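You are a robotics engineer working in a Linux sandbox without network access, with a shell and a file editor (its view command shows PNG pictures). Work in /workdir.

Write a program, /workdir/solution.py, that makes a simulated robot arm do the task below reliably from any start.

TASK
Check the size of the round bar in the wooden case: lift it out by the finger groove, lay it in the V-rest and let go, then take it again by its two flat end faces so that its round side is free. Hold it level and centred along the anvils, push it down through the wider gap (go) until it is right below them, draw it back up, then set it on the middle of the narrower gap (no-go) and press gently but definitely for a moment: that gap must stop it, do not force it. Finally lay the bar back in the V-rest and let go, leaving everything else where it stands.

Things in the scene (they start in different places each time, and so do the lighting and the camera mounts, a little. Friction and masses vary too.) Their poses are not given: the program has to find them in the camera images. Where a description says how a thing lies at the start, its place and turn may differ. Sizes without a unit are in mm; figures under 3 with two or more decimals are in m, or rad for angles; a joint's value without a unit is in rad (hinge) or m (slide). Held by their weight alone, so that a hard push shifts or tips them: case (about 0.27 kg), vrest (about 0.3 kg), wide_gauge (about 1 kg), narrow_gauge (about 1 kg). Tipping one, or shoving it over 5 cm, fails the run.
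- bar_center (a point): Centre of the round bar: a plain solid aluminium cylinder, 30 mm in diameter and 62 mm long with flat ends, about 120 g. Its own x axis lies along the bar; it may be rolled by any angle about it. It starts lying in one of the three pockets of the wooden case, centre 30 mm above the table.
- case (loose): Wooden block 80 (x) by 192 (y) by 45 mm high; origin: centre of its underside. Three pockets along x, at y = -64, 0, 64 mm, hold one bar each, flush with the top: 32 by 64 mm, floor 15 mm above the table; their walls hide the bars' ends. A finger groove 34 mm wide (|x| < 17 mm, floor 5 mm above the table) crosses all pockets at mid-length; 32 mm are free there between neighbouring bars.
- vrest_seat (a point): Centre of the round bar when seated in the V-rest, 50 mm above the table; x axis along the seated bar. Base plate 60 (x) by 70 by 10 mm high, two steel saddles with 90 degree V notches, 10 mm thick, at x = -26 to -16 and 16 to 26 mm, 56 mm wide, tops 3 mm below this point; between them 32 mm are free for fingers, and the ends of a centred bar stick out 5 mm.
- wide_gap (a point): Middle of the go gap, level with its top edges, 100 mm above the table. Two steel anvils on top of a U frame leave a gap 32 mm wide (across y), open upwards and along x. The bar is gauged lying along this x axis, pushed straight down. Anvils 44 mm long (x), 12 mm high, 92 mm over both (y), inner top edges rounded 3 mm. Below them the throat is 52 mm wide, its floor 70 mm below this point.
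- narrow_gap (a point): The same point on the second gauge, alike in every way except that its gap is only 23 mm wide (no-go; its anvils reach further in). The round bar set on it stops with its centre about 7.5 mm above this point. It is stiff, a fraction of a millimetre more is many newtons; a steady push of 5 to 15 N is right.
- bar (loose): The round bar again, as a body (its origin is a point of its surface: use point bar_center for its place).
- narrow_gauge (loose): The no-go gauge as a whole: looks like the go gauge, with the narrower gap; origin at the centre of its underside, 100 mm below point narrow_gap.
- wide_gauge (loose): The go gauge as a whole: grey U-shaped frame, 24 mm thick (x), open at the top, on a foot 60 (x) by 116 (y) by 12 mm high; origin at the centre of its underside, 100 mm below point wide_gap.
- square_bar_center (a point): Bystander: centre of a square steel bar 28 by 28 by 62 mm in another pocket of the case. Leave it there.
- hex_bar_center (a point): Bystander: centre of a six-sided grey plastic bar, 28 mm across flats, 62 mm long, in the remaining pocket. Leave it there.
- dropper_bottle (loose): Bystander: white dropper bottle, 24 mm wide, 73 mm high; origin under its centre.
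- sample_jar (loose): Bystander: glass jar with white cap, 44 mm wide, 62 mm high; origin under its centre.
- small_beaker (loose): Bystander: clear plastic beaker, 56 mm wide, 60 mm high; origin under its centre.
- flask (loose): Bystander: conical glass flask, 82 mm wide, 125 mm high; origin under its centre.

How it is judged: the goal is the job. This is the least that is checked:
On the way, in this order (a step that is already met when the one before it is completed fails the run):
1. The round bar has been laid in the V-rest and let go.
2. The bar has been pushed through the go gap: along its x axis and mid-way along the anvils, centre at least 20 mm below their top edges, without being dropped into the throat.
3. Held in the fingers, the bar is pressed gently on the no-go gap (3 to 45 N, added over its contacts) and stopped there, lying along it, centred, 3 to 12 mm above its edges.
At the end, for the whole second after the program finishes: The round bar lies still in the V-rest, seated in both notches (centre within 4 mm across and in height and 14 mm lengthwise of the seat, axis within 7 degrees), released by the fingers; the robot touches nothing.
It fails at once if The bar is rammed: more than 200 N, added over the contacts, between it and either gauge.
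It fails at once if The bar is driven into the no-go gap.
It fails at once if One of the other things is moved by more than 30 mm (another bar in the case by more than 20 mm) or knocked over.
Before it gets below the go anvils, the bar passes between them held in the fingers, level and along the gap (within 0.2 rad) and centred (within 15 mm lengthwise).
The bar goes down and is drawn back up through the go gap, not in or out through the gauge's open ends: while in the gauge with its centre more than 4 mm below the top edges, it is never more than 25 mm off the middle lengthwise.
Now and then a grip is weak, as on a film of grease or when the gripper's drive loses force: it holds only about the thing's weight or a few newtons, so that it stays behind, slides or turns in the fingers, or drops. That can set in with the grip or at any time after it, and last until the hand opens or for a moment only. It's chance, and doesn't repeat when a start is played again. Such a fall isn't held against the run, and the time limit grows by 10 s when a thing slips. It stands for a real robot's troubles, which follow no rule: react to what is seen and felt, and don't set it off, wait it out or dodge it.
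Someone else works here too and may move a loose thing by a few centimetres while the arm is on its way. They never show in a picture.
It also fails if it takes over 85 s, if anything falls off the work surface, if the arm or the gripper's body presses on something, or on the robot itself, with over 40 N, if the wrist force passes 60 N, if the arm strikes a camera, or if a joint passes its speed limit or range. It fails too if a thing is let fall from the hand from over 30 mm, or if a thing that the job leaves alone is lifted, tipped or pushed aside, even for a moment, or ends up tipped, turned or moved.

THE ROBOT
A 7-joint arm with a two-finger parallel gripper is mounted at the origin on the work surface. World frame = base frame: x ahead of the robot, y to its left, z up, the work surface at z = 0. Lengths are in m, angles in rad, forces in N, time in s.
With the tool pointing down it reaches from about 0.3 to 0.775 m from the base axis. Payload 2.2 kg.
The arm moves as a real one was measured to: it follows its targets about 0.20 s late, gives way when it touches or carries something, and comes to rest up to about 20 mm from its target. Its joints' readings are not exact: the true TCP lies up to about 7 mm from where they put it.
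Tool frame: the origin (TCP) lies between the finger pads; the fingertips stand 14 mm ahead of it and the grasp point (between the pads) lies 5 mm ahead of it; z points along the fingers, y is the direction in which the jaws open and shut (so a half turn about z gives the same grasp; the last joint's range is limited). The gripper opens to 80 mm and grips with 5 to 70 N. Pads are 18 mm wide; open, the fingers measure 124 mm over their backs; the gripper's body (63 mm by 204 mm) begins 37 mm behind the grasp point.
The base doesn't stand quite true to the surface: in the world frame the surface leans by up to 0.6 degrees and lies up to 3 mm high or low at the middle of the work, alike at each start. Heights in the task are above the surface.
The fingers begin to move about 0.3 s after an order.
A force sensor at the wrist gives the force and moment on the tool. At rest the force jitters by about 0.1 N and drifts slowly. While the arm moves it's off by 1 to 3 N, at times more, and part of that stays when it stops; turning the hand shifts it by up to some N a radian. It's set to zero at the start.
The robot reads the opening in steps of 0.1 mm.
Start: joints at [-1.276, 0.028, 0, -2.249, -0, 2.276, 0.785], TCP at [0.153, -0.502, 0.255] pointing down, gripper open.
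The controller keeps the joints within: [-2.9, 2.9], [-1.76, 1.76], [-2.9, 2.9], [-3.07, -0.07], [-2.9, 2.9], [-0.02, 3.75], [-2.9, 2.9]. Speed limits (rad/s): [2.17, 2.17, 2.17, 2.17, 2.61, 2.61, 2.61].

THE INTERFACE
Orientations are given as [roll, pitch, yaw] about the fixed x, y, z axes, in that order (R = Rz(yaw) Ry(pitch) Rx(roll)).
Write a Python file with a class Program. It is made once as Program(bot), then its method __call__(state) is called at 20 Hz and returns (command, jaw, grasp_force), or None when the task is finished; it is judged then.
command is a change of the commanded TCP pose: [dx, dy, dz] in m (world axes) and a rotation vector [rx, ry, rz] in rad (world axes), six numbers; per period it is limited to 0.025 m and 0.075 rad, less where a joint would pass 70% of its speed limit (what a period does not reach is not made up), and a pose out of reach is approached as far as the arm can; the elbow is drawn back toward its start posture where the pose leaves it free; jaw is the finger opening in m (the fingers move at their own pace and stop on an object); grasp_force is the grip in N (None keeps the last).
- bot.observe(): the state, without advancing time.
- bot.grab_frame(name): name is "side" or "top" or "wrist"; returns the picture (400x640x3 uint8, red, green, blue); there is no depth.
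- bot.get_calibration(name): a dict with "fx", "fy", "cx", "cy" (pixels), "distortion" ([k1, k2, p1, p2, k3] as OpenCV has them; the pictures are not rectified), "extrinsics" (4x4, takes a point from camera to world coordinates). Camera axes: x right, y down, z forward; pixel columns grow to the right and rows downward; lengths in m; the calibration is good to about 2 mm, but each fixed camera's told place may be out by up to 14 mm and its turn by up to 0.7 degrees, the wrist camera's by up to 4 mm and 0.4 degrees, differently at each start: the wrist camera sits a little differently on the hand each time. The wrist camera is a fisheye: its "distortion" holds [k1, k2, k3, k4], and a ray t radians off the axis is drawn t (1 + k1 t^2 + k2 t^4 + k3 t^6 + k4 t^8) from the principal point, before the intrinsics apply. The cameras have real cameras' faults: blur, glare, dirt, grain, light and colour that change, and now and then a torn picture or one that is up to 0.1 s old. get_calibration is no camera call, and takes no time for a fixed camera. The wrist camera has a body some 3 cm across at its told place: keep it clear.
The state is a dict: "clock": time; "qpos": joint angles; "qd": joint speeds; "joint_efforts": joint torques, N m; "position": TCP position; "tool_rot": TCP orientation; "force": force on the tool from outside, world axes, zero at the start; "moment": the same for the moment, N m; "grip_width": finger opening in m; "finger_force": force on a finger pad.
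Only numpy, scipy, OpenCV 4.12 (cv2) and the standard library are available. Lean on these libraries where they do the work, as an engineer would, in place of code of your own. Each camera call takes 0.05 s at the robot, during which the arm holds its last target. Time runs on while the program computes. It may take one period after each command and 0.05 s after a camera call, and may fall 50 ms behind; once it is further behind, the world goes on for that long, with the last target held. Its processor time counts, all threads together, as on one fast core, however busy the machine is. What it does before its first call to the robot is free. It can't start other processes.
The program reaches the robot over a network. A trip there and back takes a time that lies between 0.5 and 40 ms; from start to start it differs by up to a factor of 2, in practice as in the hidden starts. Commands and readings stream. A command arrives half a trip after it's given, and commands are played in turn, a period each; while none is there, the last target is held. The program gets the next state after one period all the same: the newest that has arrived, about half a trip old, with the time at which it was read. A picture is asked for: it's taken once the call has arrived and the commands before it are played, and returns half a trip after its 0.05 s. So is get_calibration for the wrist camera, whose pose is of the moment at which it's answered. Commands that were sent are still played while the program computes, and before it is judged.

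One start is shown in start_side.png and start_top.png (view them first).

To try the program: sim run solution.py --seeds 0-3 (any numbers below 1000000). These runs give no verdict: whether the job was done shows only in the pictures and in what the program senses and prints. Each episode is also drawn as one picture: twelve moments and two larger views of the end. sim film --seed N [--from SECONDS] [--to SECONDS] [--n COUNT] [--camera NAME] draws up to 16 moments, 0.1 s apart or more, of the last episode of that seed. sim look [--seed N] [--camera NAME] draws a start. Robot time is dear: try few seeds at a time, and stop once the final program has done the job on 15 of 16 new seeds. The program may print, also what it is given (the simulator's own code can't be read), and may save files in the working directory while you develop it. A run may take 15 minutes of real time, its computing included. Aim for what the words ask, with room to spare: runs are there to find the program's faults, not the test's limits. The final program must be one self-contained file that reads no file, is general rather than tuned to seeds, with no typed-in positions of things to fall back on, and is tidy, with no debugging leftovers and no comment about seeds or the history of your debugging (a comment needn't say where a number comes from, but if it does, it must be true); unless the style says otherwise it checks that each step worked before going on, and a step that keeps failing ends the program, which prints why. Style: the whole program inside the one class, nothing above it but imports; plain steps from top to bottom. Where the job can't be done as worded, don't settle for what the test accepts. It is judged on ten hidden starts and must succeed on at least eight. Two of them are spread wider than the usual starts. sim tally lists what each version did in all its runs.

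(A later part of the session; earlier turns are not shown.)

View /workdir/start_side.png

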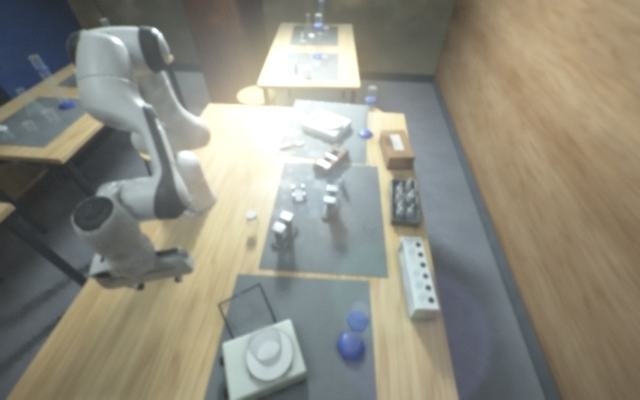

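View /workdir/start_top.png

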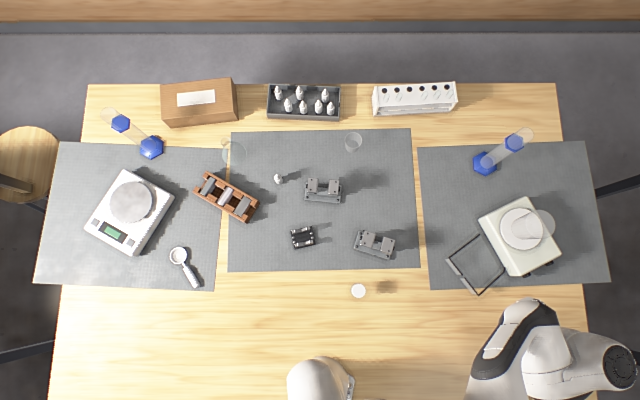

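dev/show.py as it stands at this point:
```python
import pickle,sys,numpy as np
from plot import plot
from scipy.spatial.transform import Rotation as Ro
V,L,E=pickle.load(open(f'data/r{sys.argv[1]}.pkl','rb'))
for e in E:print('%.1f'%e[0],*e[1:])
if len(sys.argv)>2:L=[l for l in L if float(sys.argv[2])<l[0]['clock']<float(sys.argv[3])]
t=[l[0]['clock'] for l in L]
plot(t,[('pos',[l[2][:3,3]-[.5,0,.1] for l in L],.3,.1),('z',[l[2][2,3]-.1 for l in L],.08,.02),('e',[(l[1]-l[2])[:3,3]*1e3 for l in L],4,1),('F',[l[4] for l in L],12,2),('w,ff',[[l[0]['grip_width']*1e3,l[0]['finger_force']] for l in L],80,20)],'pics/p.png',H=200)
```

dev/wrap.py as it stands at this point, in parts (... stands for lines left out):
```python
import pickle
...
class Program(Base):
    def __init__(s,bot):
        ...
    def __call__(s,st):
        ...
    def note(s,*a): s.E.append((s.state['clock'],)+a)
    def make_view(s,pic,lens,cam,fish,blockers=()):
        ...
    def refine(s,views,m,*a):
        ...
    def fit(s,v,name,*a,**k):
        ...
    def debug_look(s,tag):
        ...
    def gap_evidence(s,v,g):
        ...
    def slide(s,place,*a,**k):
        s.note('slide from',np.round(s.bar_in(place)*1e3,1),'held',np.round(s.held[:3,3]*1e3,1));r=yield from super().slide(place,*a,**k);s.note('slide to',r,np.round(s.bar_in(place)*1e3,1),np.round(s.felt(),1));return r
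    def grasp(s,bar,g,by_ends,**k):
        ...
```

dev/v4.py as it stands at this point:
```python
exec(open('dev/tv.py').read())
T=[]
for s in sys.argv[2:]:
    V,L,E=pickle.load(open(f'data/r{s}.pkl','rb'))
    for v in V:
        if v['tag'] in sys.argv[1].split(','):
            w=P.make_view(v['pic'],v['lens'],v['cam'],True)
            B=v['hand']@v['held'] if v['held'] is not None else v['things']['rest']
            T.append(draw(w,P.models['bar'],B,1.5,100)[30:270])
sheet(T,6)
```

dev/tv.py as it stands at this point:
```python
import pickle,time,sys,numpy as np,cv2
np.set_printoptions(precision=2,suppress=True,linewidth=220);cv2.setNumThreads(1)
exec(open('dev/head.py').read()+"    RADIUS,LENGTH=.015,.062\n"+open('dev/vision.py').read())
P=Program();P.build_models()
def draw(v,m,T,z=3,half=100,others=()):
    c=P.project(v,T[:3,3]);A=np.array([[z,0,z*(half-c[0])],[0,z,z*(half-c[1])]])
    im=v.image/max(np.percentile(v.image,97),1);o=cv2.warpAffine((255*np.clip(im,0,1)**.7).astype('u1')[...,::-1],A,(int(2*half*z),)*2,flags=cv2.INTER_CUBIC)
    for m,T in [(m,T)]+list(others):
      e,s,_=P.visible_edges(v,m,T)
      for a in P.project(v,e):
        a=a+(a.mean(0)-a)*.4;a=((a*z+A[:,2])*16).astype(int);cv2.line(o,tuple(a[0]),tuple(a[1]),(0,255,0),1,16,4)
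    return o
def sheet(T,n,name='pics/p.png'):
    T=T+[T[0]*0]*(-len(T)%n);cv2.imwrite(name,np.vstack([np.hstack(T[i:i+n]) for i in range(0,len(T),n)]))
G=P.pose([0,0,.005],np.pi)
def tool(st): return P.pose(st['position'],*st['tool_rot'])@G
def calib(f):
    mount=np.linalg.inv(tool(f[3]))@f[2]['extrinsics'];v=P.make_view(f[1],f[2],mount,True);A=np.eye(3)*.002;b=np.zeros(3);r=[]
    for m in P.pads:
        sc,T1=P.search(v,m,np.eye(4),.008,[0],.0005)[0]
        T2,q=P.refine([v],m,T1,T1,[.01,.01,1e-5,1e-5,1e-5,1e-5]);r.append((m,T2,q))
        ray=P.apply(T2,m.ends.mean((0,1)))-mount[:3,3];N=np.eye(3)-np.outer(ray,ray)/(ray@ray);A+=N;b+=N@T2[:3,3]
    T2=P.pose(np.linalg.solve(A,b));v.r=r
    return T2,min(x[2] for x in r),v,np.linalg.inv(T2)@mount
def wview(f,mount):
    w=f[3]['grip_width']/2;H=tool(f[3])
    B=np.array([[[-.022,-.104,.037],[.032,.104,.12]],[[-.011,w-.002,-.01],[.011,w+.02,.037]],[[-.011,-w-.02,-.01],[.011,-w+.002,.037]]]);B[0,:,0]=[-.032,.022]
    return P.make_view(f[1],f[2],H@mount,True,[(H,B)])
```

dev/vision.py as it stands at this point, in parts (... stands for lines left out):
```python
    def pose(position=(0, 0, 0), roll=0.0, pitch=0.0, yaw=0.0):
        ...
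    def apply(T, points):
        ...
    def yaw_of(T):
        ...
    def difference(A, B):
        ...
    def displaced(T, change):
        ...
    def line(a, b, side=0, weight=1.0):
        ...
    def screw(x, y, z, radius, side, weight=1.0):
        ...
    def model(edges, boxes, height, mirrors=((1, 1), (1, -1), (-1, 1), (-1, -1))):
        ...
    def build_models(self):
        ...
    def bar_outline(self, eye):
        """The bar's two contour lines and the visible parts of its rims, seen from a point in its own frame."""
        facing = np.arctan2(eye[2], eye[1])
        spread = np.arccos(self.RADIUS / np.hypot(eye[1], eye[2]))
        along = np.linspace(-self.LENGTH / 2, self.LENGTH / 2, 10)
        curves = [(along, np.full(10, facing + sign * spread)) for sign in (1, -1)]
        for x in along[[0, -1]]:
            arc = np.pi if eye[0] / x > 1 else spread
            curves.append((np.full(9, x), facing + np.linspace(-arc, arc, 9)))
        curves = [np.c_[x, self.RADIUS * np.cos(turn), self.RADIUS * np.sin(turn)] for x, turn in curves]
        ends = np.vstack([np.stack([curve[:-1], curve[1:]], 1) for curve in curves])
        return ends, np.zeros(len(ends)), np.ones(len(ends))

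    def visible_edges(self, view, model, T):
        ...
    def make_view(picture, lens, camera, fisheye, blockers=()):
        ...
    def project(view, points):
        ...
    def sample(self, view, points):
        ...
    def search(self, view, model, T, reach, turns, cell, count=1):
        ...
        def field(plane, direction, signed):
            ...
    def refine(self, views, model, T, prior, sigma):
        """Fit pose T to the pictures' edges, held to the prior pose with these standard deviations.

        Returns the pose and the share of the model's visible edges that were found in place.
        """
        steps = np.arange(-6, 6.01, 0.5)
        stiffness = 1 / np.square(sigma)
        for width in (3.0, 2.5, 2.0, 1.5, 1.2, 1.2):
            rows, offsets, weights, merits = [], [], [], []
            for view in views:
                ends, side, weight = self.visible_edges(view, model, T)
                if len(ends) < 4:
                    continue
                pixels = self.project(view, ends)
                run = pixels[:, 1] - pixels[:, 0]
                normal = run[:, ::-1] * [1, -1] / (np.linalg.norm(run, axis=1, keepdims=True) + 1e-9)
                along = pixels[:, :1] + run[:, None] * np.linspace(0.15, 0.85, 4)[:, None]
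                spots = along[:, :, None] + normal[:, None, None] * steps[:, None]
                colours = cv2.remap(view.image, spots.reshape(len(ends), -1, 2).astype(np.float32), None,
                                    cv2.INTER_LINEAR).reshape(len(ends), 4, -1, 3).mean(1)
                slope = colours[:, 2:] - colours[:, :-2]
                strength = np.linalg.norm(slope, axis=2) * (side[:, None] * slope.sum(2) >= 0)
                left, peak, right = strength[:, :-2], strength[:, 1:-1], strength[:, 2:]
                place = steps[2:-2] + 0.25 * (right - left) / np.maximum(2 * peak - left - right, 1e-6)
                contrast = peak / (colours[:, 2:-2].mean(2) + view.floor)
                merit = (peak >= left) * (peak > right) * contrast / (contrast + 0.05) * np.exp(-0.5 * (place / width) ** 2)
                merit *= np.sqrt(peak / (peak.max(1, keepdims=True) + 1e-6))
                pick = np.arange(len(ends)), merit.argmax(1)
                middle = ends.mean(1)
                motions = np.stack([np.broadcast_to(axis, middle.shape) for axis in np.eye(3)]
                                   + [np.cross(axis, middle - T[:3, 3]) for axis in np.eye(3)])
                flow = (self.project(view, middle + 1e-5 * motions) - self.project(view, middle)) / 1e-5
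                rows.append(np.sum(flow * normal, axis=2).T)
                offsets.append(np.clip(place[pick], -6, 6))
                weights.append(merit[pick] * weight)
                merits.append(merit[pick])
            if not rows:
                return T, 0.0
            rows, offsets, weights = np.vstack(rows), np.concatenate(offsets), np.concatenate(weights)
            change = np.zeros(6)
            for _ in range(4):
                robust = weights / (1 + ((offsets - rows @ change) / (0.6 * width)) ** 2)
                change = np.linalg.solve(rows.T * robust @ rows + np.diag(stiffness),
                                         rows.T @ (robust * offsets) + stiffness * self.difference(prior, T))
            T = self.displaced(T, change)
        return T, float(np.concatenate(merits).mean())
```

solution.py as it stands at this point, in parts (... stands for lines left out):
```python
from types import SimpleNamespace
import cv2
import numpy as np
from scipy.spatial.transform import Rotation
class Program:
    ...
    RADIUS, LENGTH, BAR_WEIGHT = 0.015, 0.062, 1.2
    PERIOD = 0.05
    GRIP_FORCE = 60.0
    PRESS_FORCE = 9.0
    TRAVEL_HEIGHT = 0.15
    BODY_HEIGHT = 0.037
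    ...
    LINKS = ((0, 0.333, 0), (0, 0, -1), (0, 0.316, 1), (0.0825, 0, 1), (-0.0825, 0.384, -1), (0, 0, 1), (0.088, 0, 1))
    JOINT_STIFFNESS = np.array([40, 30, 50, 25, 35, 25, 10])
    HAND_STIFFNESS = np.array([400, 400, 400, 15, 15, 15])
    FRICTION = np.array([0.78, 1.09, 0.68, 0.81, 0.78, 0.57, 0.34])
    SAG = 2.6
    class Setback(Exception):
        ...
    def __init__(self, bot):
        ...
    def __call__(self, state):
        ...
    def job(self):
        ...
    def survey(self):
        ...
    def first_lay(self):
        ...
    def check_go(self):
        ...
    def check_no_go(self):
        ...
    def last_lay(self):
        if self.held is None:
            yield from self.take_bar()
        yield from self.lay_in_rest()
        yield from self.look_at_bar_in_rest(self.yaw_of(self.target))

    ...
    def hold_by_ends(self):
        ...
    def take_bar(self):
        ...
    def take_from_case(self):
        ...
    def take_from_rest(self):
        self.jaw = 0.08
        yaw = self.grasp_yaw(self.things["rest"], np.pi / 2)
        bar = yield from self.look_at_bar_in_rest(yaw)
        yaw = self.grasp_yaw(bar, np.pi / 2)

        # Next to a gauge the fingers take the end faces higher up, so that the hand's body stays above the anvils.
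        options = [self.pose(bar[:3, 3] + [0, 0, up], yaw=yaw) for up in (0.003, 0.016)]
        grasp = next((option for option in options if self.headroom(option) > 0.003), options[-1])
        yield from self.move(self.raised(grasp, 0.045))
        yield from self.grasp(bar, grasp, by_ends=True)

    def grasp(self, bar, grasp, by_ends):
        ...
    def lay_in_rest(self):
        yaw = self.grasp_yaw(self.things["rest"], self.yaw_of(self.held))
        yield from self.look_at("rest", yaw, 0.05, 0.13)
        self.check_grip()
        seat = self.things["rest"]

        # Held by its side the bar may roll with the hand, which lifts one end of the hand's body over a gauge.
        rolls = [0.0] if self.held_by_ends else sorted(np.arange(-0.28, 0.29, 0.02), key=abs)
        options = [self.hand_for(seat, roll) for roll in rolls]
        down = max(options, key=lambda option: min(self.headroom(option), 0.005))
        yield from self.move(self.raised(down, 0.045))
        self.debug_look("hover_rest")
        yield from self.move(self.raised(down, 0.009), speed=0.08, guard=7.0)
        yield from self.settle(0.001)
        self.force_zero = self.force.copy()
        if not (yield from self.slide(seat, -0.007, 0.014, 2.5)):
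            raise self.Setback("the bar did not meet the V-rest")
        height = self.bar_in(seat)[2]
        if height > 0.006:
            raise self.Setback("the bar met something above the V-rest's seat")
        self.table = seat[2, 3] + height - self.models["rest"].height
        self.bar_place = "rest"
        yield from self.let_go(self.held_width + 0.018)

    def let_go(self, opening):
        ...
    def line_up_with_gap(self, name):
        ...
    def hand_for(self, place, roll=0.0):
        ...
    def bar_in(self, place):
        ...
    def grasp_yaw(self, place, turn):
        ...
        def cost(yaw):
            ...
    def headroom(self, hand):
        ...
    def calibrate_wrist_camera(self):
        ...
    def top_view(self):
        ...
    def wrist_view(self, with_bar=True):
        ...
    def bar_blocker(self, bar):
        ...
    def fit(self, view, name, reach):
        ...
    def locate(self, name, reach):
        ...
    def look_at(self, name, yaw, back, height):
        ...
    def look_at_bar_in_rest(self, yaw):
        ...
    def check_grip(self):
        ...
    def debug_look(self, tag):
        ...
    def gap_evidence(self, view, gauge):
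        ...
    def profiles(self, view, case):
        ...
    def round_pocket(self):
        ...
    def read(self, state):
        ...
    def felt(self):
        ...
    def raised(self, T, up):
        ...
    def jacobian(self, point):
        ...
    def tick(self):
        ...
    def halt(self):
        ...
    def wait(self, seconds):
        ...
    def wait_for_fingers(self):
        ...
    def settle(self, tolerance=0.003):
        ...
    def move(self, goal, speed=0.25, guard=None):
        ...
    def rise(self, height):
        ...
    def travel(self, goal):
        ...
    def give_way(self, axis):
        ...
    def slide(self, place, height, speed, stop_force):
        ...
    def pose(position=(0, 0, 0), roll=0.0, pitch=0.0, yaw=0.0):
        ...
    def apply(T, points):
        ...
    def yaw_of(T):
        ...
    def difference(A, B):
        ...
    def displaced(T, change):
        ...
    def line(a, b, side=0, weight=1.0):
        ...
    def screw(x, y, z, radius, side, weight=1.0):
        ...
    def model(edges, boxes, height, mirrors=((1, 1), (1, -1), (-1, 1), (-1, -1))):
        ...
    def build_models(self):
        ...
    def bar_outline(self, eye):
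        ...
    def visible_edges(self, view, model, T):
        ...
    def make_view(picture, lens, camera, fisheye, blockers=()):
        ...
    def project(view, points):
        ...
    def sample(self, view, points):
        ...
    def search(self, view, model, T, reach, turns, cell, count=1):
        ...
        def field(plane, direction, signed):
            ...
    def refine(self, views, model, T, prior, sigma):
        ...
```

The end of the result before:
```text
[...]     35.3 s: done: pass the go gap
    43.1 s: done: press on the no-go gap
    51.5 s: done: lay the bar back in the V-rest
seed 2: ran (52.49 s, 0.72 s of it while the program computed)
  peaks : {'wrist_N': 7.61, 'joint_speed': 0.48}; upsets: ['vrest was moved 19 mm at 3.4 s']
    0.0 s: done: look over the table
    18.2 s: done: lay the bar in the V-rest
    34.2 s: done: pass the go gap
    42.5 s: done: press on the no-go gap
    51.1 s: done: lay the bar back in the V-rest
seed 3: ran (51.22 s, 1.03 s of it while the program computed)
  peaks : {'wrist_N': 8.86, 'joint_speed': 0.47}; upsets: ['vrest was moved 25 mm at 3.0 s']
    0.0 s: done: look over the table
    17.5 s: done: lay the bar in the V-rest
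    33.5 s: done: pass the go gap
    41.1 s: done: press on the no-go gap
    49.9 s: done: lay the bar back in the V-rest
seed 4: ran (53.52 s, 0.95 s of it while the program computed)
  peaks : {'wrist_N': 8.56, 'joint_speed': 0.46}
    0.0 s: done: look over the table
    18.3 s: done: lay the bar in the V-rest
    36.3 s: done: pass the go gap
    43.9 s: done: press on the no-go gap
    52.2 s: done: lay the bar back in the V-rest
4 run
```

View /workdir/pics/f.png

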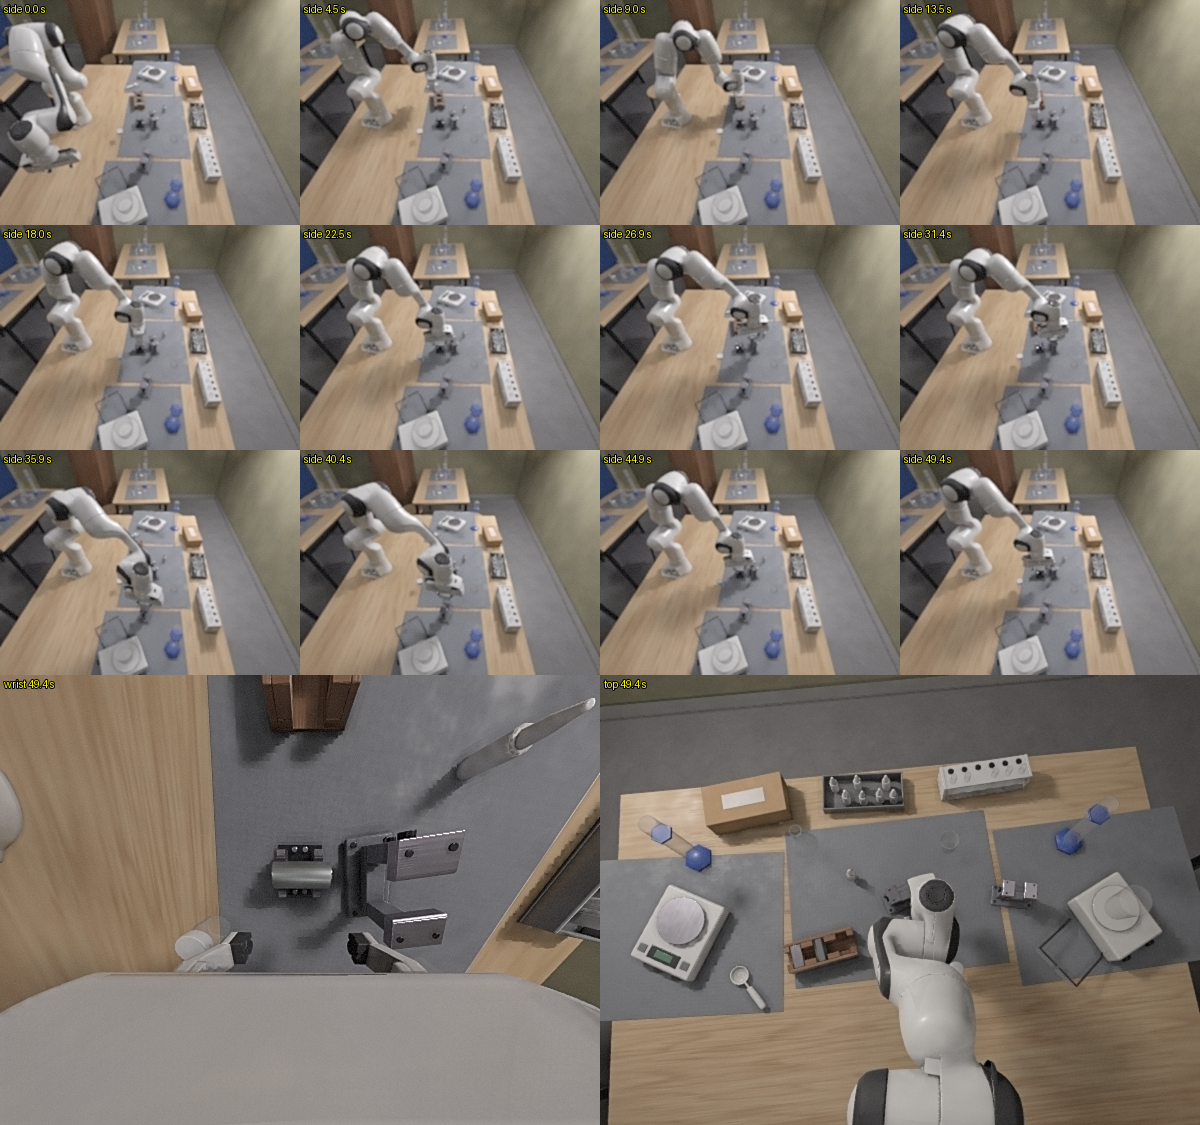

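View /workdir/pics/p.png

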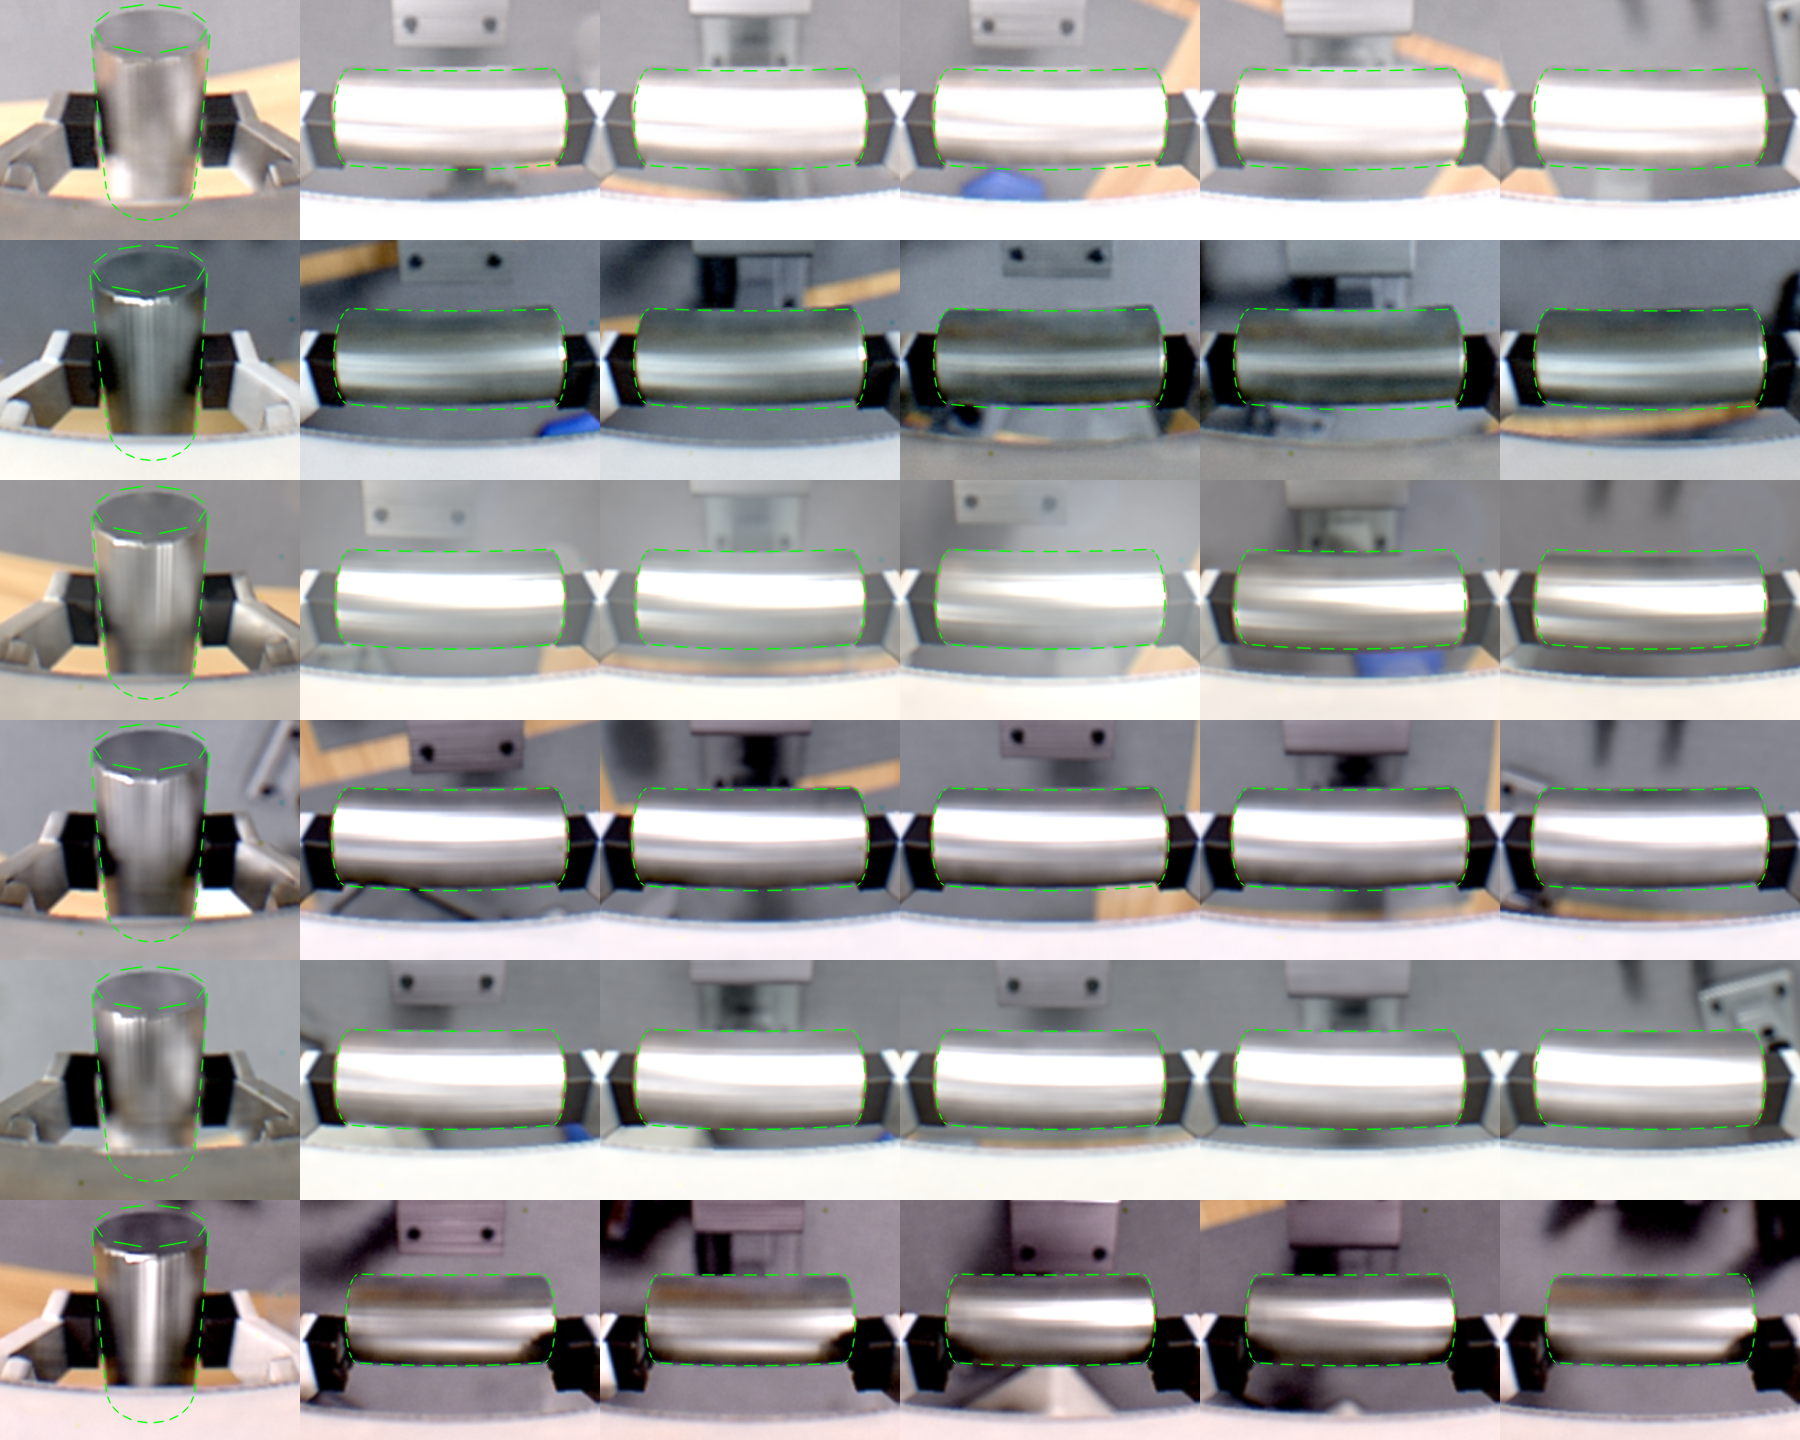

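```bash
cd /workdir; for s in 1 2 3 4; do echo == $s; python3 dev/show.py $s | grep -v -e 'slide from' -e width; done; cat > dev/v5.py <<'E'
exec(open('dev/tv.py').read())
T=[]
for s in sys.argv[1:]:
    V,L,E=pickle.load(open(f'data/r{s}.pkl','rb'));last=-9
    for v in V:
        w=P.make_view(v['pic'],v['lens'],v['cam'],True,v['blockers'])
        if v['fish'] and v['fits'] and v['fits'][0][0]=='rest' and v['t']>last+3:
            T.append(draw(w,P.models['rest'],v['fits'][0][1],2.5,60));last=v['t']
        if v['tag']=='hover_rest':T.append(draw(w,P.models['rest'],v['things']['rest'],2,75))
sheet(T,6)
E
python3 dev/v5.py 0 1 2 3 4 5
```

View /workdir/pics/p.png

```text
== 1
0.0 gap False -0.013
0.0 gap False 0.044
5.0 fit case [476.7 198.6  38.5] 12.6 1.04
5.1 fit case [475.7 198.6  37.1] 12.8 0.99
5.1 fit case [476.4 199.2  38.5] 12.7 1.02
5.2 fit case [476.5 199.1  38.4] 12.7 1.0
6.9 fit case [473.6 198.7  36.1] 12.8 0.88
7.0 fit case [474.4 199.1  36.7] 12.6 0.87
7.0 grasp [0. 0. 2.] room 1.0 {'case'}
13.2 fit rest [ 511.1 -104.9   58. ] -6.1 0.91
13.3 fit rest [ 512.4 -105.5   58.6] -4.5 0.88
13.4 fit rest [ 511.5 -104.9   58.1] -5.8 0.92
13.4 fit rest [ 511.4 -104.8   58.3] -6.4 0.88
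13.4 fit go [ 607.8 -252.6  110.6] -12.3 0.76
13.4 fit no-go [637.9 -45.6 108.5] 19.0 0.63
16.6 slide to True [ 0.8  0.6 -2.1] [-0.8  0.9  2.6]
20.7 fit rest [ 511.5 -105.6   55.9] -7.2 0.9
20.8 fit rest [ 513.3 -106.1   56. ] -4.5 0.89
20.9 fit rest [ 511.8 -105.6   55.8] -7.3 0.93
20.9 fit rest [ 513.5 -106.1   56. ] -4.1 0.87
21.0 fit rest [ 511.  -105.3   55.7] -7.8 0.93
21.7 fit rest [ 511.3 -105.2   55.8] -8.0 1.02
21.8 fit rest [ 511.3 -105.4   55.8] -8.2 0.95
21.8 fit go [ 609.9 -254.1  106.1] -11.8 1.04
21.8 fit no-go [644.1 -47.  105.9] 10.2 1.04
22.4 grasp [0. 0. 3.] room 1.0 {'case', 'no-go', 'rest', 'go'}
27.9 fit go [ 610.2 -255.8  105.2] -11.1 1.23
27.9 fit go [ 610.1 -255.8  104.9] -11.2 1.24
27.9 gap True 0.358
32.3 slide to False [ -0.7   0.3 -29.3] [-0.3 -0.4 -0.1]
34.9 slide to False [ 1.  -0.3 30.1] [-0.  -0.5 -0. ]
37.4 fit no-go [645.6 -46.9 105. ] 8.9 1.22
37.4 fit no-go [645.5 -46.8 104.9] 8.9 1.25
37.4 gap True -0.272
41.1 slide to True [0.3 0.1 8.6] [-0.4 -0.1  2.8]
45.5 fit rest [ 512.  -105.5   55.5] -6.2 0.93
45.6 fit rest [ 512.2 -105.5   55.6] -5.6 0.85
45.6 fit go [ 613.5 -257.2  106.7] -7.5 0.78
45.6 fit no-go [644.4 -47.4 106. ] 10.5 1.01
48.5 slide to True [0.7 0.1 0.3] [-0.4  0.4  2.6]
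51.3 fit rest [ 512.1 -105.6   55.5] -5.0 0.93
51.4 fit rest [ 512.5 -105.6   55.7] -4.8 0.86
51.4 fit go [ 611.1 -253.9  106. ] -11.4 1.03
51.4 fit no-go [643.9 -47.  105.7] 10.4 1.07
== 2
0.0 gap False -0.075
0.0 gap False 0.023
5.5 fit case [601.9 281.5  33.6] -6.1 1.13
5.6 fit case [601.9 281.6  33.6] -6.1 1.17
7.2 fit case [598.8 281.5  33.9] -6.1 1.05
7.2 fit case [598.8 281.3  33.7] -6.1 1.02
7.2 grasp [0. 0. 2.] room 1.0 {'case'}
13.8 fit rest [464.5  -6.2  53.3] 7.8 1.02
13.9 fit rest [464.6  -6.5  53.3] 7.9 1.04
16.7 slide to True [1.  0.3 0.5] [-1.1  0.8  3. ]
20.9 fit rest [466.8  -7.3  53.7] 7.7 1.03
21.0 fit rest [466.9  -7.3  53.6] 7.6 1.04
21.5 grasp [0. 0. 3.] room 1.0 {'rest', 'case'}
27.0 fit go [ 627.3 -125.3  104.8] -0.9 1.06
27.1 fit go [ 627.  -125.4  104.4] -1.0 1.08
27.1 gap True 0.378
31.2 slide to False [ -1.1   0.1 -30. ] [-0.2 -0.1 -0.4]
33.8 slide to False [ 1.1 -0.6 29.9] [-0.3  0.2  0.1]
36.4 fit no-go [ 564.6 -387.7  105.2] 17.9 1.08
36.5 fit no-go [ 564.5 -387.7  105. ] 17.8 1.12
36.5 gap True -0.153
40.4 slide to True [ 0.  -0.4  6.2] [-0.7  0.5  2.6]
45.1 fit rest [466.8  -7.3  53.7] 7.8 0.97
45.2 fit rest [466.5  -7.5  53.6] 8.3 0.97
45.2 fit go [ 628.4 -125.4  104.7] 0.0 0.98
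48.2 slide to True [ 0.8 -0.2 -1.9] [-0.8  0.5  2.7]
51.0 fit rest [466.7  -7.   51.7] 7.6 0.87
51.1 fit rest [466.4  -6.8  51.8] 7.5 0.8
== 3
0.0 gap False -0.042
0.0 gap False 0.037
5.1 fit case [448.1 252.3  34.9] -13.4 1.15
5.2 fit case [448.2 252.4  34.9] -13.4 1.15
6.9 fit case [446.6 251.4  35.2] -13.5 1.1
7.0 fit case [446.6 251.7  35.1] -13.4 1.08
7.0 grasp [0. 0. 2.] room 1.0 {'case'}
13.1 fit rest [506.2 -86.4  54.9] 8.1 1.16
13.2 fit rest [505.9 -86.3  54.9] 8.3 1.21
13.2 fit go [ 438.9 -248.8  107.4] -9.9 0.88
13.2 fit no-go [ 695.2 -131.1  104.9] -5.9 1.3
16.0 slide to True [0.5 0.2 0.1] [-0.   0.5  2.7]
20.1 fit rest [506.7 -87.7  54.8] 8.3 1.07
20.2 fit rest [506.6 -87.6  54.5] 7.2 1.09
20.2 fit go [ 436.4 -248.   105. ] -13.2 0.98
20.2 fit no-go [ 688.6 -127.   108.7] -1.6 0.8
20.9 grasp [0. 0. 3.] room 1.0 {'no-go', 'rest', 'case', 'go'}
26.3 fit go [ 440.1 -252.1  105.9] -10.3 1.07
26.4 fit go [ 440.1 -252.6  106.3] -10.3 1.09
26.4 gap True 0.644
30.5 slide to False [ -0.8   0.6 -29.6] [ 0.1  0.1 -0.1]
33.1 slide to False [ 1.3 -0.1 30. ] [0.1 0.6 0.6]
35.6 fit no-go [ 691.9 -127.4  104.8] -2.6 1.0
35.7 fit no-go [ 692.  -127.3  104.8] -2.6 1.04
35.7 gap True -0.464
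39.2 slide to True [0.5 0.3 7. ] [-1.1  0.8  2.6]
43.5 fit rest [507.1 -88.8  54.6] 8.2 1.11
43.6 fit rest [507.1 -89.   54.7] 8.3 1.1
43.6 fit go [ 446.8 -249.1  105. ] -3.5 1.01
43.6 fit no-go [ 689.8 -128.   107.7] -1.0 0.79
46.5 slide to True [0.3 0.4 0. ] [-0.5 -0.1  2.7]
49.7 fit rest [506.6 -88.3  54.3] 7.7 1.13
49.8 fit rest [506.5 -88.3  54.4] 8.4 1.09
49.8 fit go [ 437.1 -247.8  104.6] -12.7 0.96
49.8 fit no-go [ 688.5 -127.1  108.6] -1.6 0.83
== 4
0.0 gap False -0.065
0.0 gap False 0.031
5.6 fit case [513.7 332.5  35.3] -30.1 1.16
5.6 fit case [513.7 332.6  35.2] -30.1 1.15
7.3 fit case [513.1 334.7  34.1] -30.0 1.11
7.4 fit case [513.1 335.   34.1] -30.0 1.07
7.4 grasp [0. 0. 2.] room 1.0 {'case'}
13.6 fit rest [556.1  51.5  55.2] -15.7 0.88
13.7 fit rest [555.9  51.1  55.1] -15.5 0.92
13.7 fit no-go [595.  -84.6 105.7] -0.5 0.94
16.9 slide to True [ 0.8  1.3 -1.6] [-0.7  0.2  2.6]
21.0 fit rest [557.   50.   53.4] -15.1 1.0
21.1 fit rest [557.3  50.   53.3] -15.3 0.99
21.1 fit no-go [595.9 -83.4 104. ] -0.7 1.21
21.7 grasp [0. 0. 3.] room 1.0 {'rest', 'case', 'no-go'}
28.0 fit go [ 503.9 -366.5  105.2] 6.7 1.12
28.1 fit go [ 503.9 -366.6  105.3] 6.7 1.17
29.0 fit go [ 503.6 -366.9  105.3] 6.5 1.14
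29.1 fit go [ 503.8 -366.5  105.3] 6.7 1.12
29.1 gap True 0.368
33.3 slide to False [ -0.9   0.4 -30. ] [-0.1 -0.6  0.1]
35.8 slide to False [ 1.3 -0.3 30. ] [ 0.1 -0.1  0.4]
38.4 fit no-go [596.1 -86.4 104.2] -0.8 1.15
38.5 fit no-go [596.1 -86.6 104. ] -0.9 1.17
38.5 gap True -0.335
41.9 slide to True [0.3 0.3 6.9] [-0.4 -0.3  2.7]
46.0 fit rest [557.5  48.5  53.8] -15.2 1.0
46.1 fit rest [557.5  48.5  53.6] -15.0 0.99
46.1 fit no-go [593.9 -85.5 102.7] -3.1 1.1
48.9 slide to True [ 0.7  0.8 -0.3] [-0.6 -0.   2.9]
52.0 fit rest [556.9  49.   53.2] -15.5 1.05
52.0 fit rest [557.1  49.2  53.2] -14.9 0.98
52.0 fit no-go [595.7 -85.9 103.8] -1.1 1.13
```

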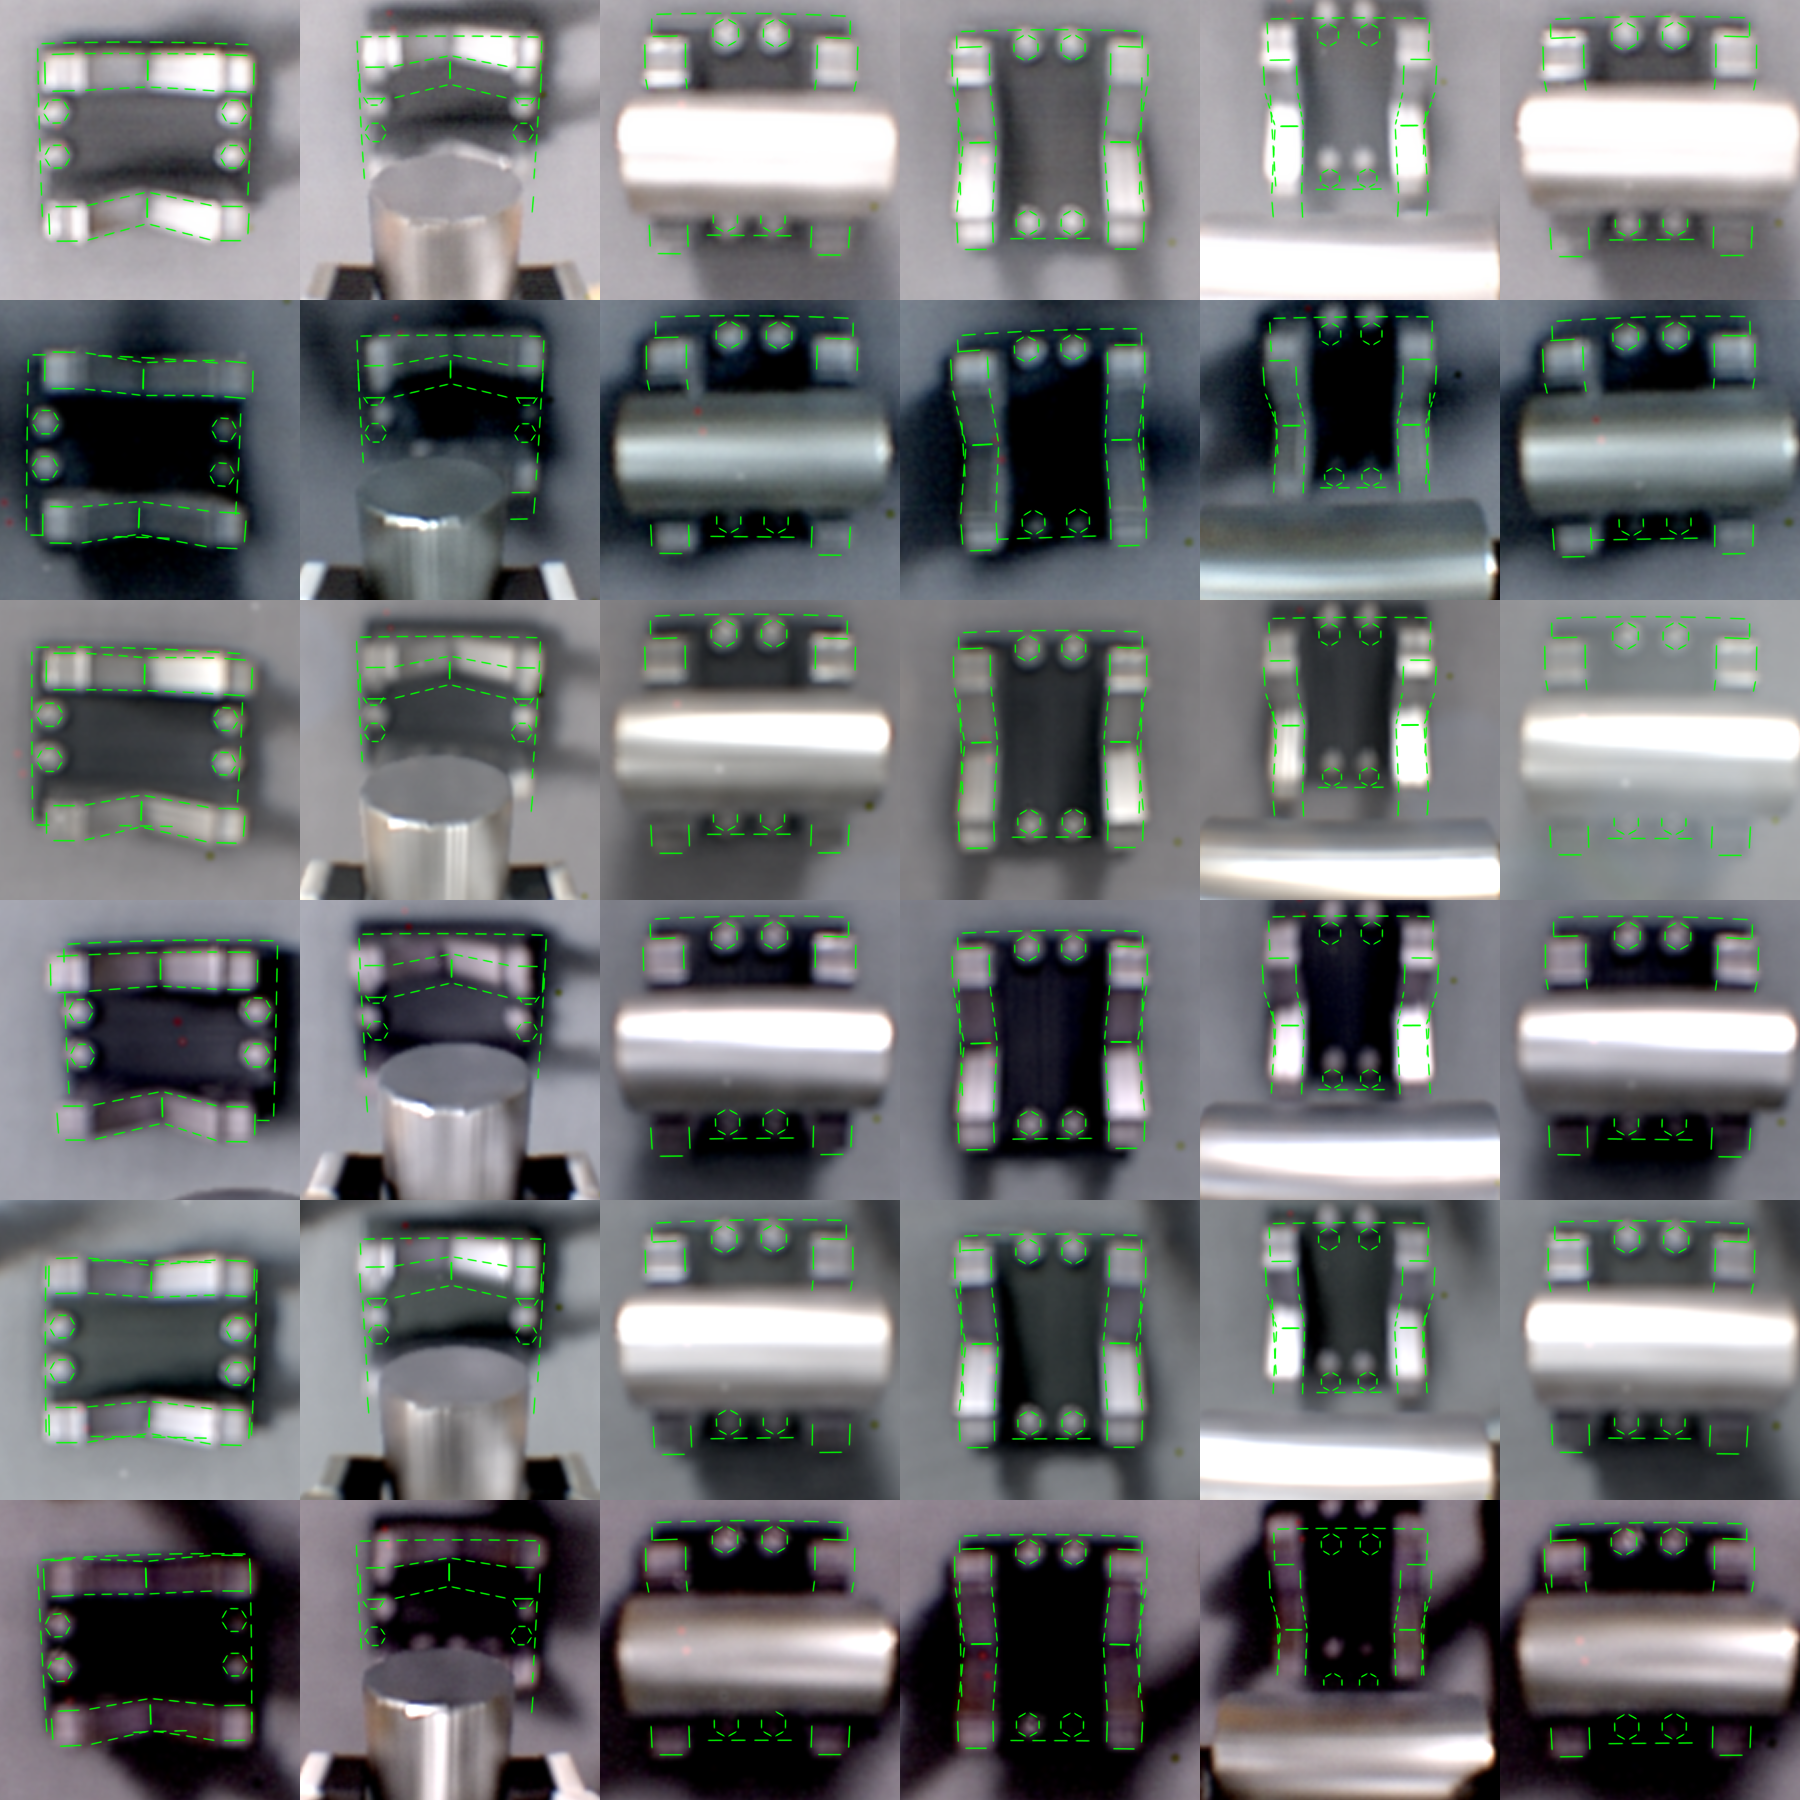

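```bash
cd /workdir; python3 - <<'E'
s=open('dev/vision.py').read()
a=s.index("        along = np.linspace(-self.LENGTH");b=s.index("        ends = np.vstack([np.stack([curve")
s=s[:a]+'''        along = np.linspace(-0.03, 0.03, 8)
        curves = [(along, self.RADIUS, np.full(8, facing + sign * spread)) for sign in (1, -1)]
        for x in (-0.0307, 0.0307):
            arc = np.pi if eye[0] / x > 1 else spread - 0.15
            curves.append((np.full(11, x), self.RADIUS - 0.0004, facing + np.linspace(-arc, arc, 11)))
        curves = [np.c_[x, radius * np.cos(turn), radius * np.sin(turn)] for x, radius, turn in curves]
'''+s[b:]
s=s.replace("(3.0, 2.5, 2.0, 1.5, 1.2, 1.2)","(3.0, 3.0, 2.5, 2.0, 1.7, 1.5, 1.2, 1.2)")
open('dev/vision.py','w').write(s)
E
cat > dev/t4.py <<'E'
exec(open('dev/tv.py').read())
bar=P.models['bar'];inv=np.linalg.inv
for s in sys.argv[1:]:
    V,L,E=pickle.load(open(f'data/r{s}.pkl','rb'))
    for v in V:
        if v['tag']=='grip':
            w=P.make_view(v['pic'],v['lens'],inv(v['hand'])@v['cam'],True,[(np.eye(4),v['blockers'][0][1][:1])]);B=v['held'];ends=abs(B[0,0])<.5
            sig=[.0005,.001,.0005,.003,.003,.02] if ends else [.002,.001,.001,.003,.02,.005]
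            T,q=P.refine([w],bar,B,B,sig);r=[]
            for d in ((0,-.004),(0,.004),(.004,0),(-.004,.0),(0,-.008)):
                B2=P.displaced(B,[d[0],0,d[1],0,0,0]);r.append(P.refine([w],bar,B2,B2,sig)[1])
            print(s,'%.0f'%v['t'],'ends' if ends else 'side','%.2f'%q,P.difference(T,B)*1e3,np.array(r))
for s in sys.argv[1:]:
    V,L,E=pickle.load(open(f'data/r{s}.pkl','rb'));last=0
    for v in V:
        nm=v['fits'][0][0] if v['fits'] else ''
        if v['tag']=='bar_in_rest' or (v['fish'] and nm in('rest','no-go') and v['held'] is not None and v['t']>last+3):
            last=v['t'];w=P.make_view(v['pic'],v['lens'],v['cam'],True,v['blockers'][:1+(v['held'] is not None)]);B=v['things']['rest'] if v['tag'] else v['fits'][0][1]
            if nm=='no-go':B=P.displaced(B,[0,0,.0075,0,0,0])
            sc,T=P.search(w,bar,B,.006,[-.04,0,.04],.001)[0];T,q=P.refine([w],bar,T,B,[.005,.005,.0005,.003,.003,.05])
            print(s,v['tag'] or 'EMPTY '+nm,'%.2f %.2f'%(sc,q),P.apply(inv(B),T[:3,3])*1e3,'%.1f %.1f'%(np.degrees(P.yaw_of(T)),np.degrees(P.yaw_of(B))))
E
python3 dev/t4.py 0 1 2 3 4 5
```

```text
0 13 side 0.57 [-1.2   0.08  0.02 -0.   -3.35  0.51] [0.34 0.54 0.39 0.57 0.35]
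0 26 ends 0.65 [ 1.06  0.15 -0.29 -0.04  0.   -0.29] [0.39 0.39 0.5  0.3  0.17]
0 33 ends 0.62 [ 1.02  0.15 -0.27 -0.09  0.   -2.38] [0.38 0.38 0.44 0.28 0.2 ]
0 35 ends 0.69 [ 1.2   0.16 -0.33 -0.07  0.   -1.38] [0.42 0.39 0.59 0.27 0.21]
0 41 ends 0.64 [ 1.09  0.24 -0.33 -0.07 -0.    2.88] [0.41 0.38 0.48 0.26 0.2 ]
0 43 ends 0.52 [ 0.75  0.16 -0.24 -0.09  0.   -6.32] [0.32 0.38 0.34 0.29 0.21]
1 14 side 0.65 [-1.57 -0.36  0.23  0.    1.26  0.23] [0.37 0.58 0.39 0.65 0.31]
1 28 ends 0.68 [ 0.44  0.05 -0.91  0.17  0.    8.95] [0.53 0.36 0.31 0.36 0.28]
1 35 ends 0.74 [ 0.43  0.09 -0.7   0.32  0.   14.91] [0.58 0.38 0.32 0.34 0.28]
1 37 ends 0.75 [ 0.35  0.05 -0.76  0.24  0.   18.55] [0.61 0.35 0.31 0.36 0.28]
1 43 ends 0.75 [ 0.41  0.09 -0.71  0.26  0.   16.85] [0.64 0.33 0.41 0.43 0.26]
1 46 ends 0.74 [ 0.39  0.02 -0.51  0.43  0.01 20.34] [0.53 0.33 0.28 0.35 0.28]
2 14 side 0.65 [ -1.33   0.23   0.49  -0.   -15.99   0.46] [0.47 0.59 0.31 0.63 0.29]
2 27 ends 0.63 [ 0.13  0.06  0.43 -0.12  0.   -3.36] [0.18 0.33 0.3  0.32 0.19]
2 34 ends 0.63 [ 0.13  0.08  0.41 -0.08  0.   -1.09] [0.18 0.3  0.25 0.31 0.13]
2 37 ends 0.63 [ 0.28  0.14  0.5  -0.04  0.   -5.09] [0.2  0.31 0.26 0.29 0.11]
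2 42 ends 0.32 [-0.2   0.71  0.21  0.02  0.    5.21] [0.21 0.71 0.32 0.28 0.19]
2 45 ends 0.36 [-0.35  0.68  0.29  0.01  0.    2.6 ] [0.21 0.76 0.32 0.28 0.11]
3 13 side 0.69 [ -1.4    0.04   0.27  -0.01 -12.43   1.33] [0.47 0.63 0.35 0.68 0.4 ]
3 26 ends 0.79 [ 0.43  0.13 -0.04  0.12  0.    5.78] [0.44 0.3  0.34 0.33 0.31]
3 34 ends 0.75 [ 0.38  0.12 -0.05  0.05  0.    6.67] [0.46 0.29 0.32 0.3  0.29]
3 36 ends 0.80 [ 0.41  0.17 -0.07  0.1   0.    8.39] [0.46 0.3  0.28 0.34 0.22]
3 41 ends 0.80 [ 0.44  0.18 -0.06  0.16  0.    7.57] [0.47 0.32 0.3  0.31 0.24]
3 44 ends 0.81 [ 0.39  0.14 -0.03  0.11  0.    6.88] [0.5  0.26 0.28 0.32 0.21]
4 14 side 0.58 [ -1.12   0.1    0.31  -0.   -12.15   0.82] [0.38 0.61 0.39 0.57 0.33]
4 29 ends 0.65 [ 0.24  0.25  0.34 -0.1   0.   -9.42] [0.26 0.43 0.34 0.28 0.26]
4 36 ends 0.67 [  0.2    0.27   0.36  -0.12   0.   -10.8 ] [0.27 0.44 0.33 0.25 0.23]
4 39 ends 0.70 [ 0.25  0.24  0.45 -0.11  0.   -6.92] [0.26 0.35 0.34 0.29 0.25]
4 44 ends 0.68 [ 0.24  0.23  0.47 -0.1   0.   -6.93] [0.24 0.36 0.32 0.29 0.22]
4 46 ends 0.63 [ 0.12  0.28  0.45 -0.09  0.   -7.06] [0.27 0.33 0.41 0.3  0.23]
5 13 side 0.71 [-1.62 -0.02  0.21  0.   -9.5  -0.38] [0.34 0.66 0.5  0.71 0.33]
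5 26 ends 0.69 [-0.28  0.09  0.07 -0.01  0.   -3.82] [0.26 0.4  0.41 0.27 0.31]
5 33 ends 0.69 [-0.29  0.1   0.07 -0.05  0.   -1.73] [0.27 0.39 0.4  0.25 0.33]
5 35 ends 0.69 [-0.34  0.08  0.02  0.02 -0.   -0.85] [0.32 0.37 0.33 0.34 0.43]
5 40 ends 0.67 [-0.37  0.08  0.04 -0.02  0.   -1.71] [0.28 0.35 0.29 0.3  0.43]
5 42 ends 0.66 [-0.23  0.09  0.17 -0.1   0.   -0.19] [0.23 0.4  0.45 0.24 0.36]
0 EMPTY rest 0.20 0.48 [-4.2  -3.55  0.05] -9.8 -9.7
0 bar_in_rest 0.45 0.53 [ 1.54  0.44 -0.01] -9.3 -9.8
0 EMPTY no-go 0.11 0.26 [-1.8  -0.23 -0.01] 20.8 21.6
0 EMPTY rest 0.12 0.30 [-5.7  -2.02 -0.01] -8.8 -9.7
0 bar_in_rest 0.50 0.57 [ 2.47 -1.18 -0.1 ] -9.5 -9.6
1 EMPTY rest 0.07 0.38 [-4.9   4.4  -0.02] -5.3 -6.1
1 bar_in_rest 0.47 0.73 [ 0.87 -0.39 -0.27] -6.7 -8.1
1 EMPTY no-go 0.16 0.36 [-3.8  -0.7  -0.16] 8.9 8.9
1 EMPTY rest 0.10 0.41 [-6.51  0.85 -0.08] -6.8 -6.2
1 bar_in_rest 0.45 0.71 [ 1.63 -0.47 -0.23] -4.3 -4.9
2 EMPTY rest 0.16 0.32 [-2.53 -2.19  0.02] 6.7 7.8
2 bar_in_rest 0.36 0.59 [ 0.25 -0.49  0.04] 9.3 7.6
2 EMPTY no-go 0.19 0.21 [-6.04 -0.06 -0.03] 17.4 17.9
2 EMPTY rest 0.11 0.29 [-5.99 -3.45  0.01] 7.2 7.8
2 bar_in_rest 0.34 0.57 [ 2.07 -1.36  0.11] 7.4 7.6
3 EMPTY rest 0.27 0.43 [-4.6  -2.76  0.  ] 7.8 8.1
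3 bar_in_rest 0.41 0.64 [ 0.74 -0.46 -0.14] 8.4 7.7
3 EMPTY no-go 0.15 0.24 [ 5.79 -1.21  0.05] -4.3 -2.6
3 EMPTY rest 0.13 0.30 [ 7.29  2.23 -0.01] 7.9 8.2
3 bar_in_rest 0.41 0.62 [ 1.55 -0.54 -0.07] 8.5 8.0
4 EMPTY rest 0.14 0.38 [-5.7  -3.07  0.07] -17.8 -15.7
4 bar_in_rest 0.44 0.61 [1.12 0.2  0.02] -15.7 -15.2
4 EMPTY no-go 0.14 0.22 [-2.06  6.22 -0.02] -1.4 -0.8
4 EMPTY rest 0.12 0.34 [-6.1  -2.17  0.  ] -14.8 -15.2
4 bar_in_rest 0.43 0.62 [2.88 0.05 0.09] -15.1 -15.2
5 EMPTY rest 0.17 0.44 [-7.26 -5.19  0.05] 7.5 8.8
5 bar_in_rest 0.51 0.63 [ 1.24 -0.24 -0.04] 9.0 8.2
5 EMPTY no-go 0.16 0.35 [ 5.27 -0.82 -0.09] -12.7 -13.7
5 EMPTY rest 0.13 0.46 [-8.   -4.04 -0.03] 7.7 7.9
5 bar_in_rest 0.51 0.67 [ 1.37 -0.77 -0.01] 8.1 8.4
```

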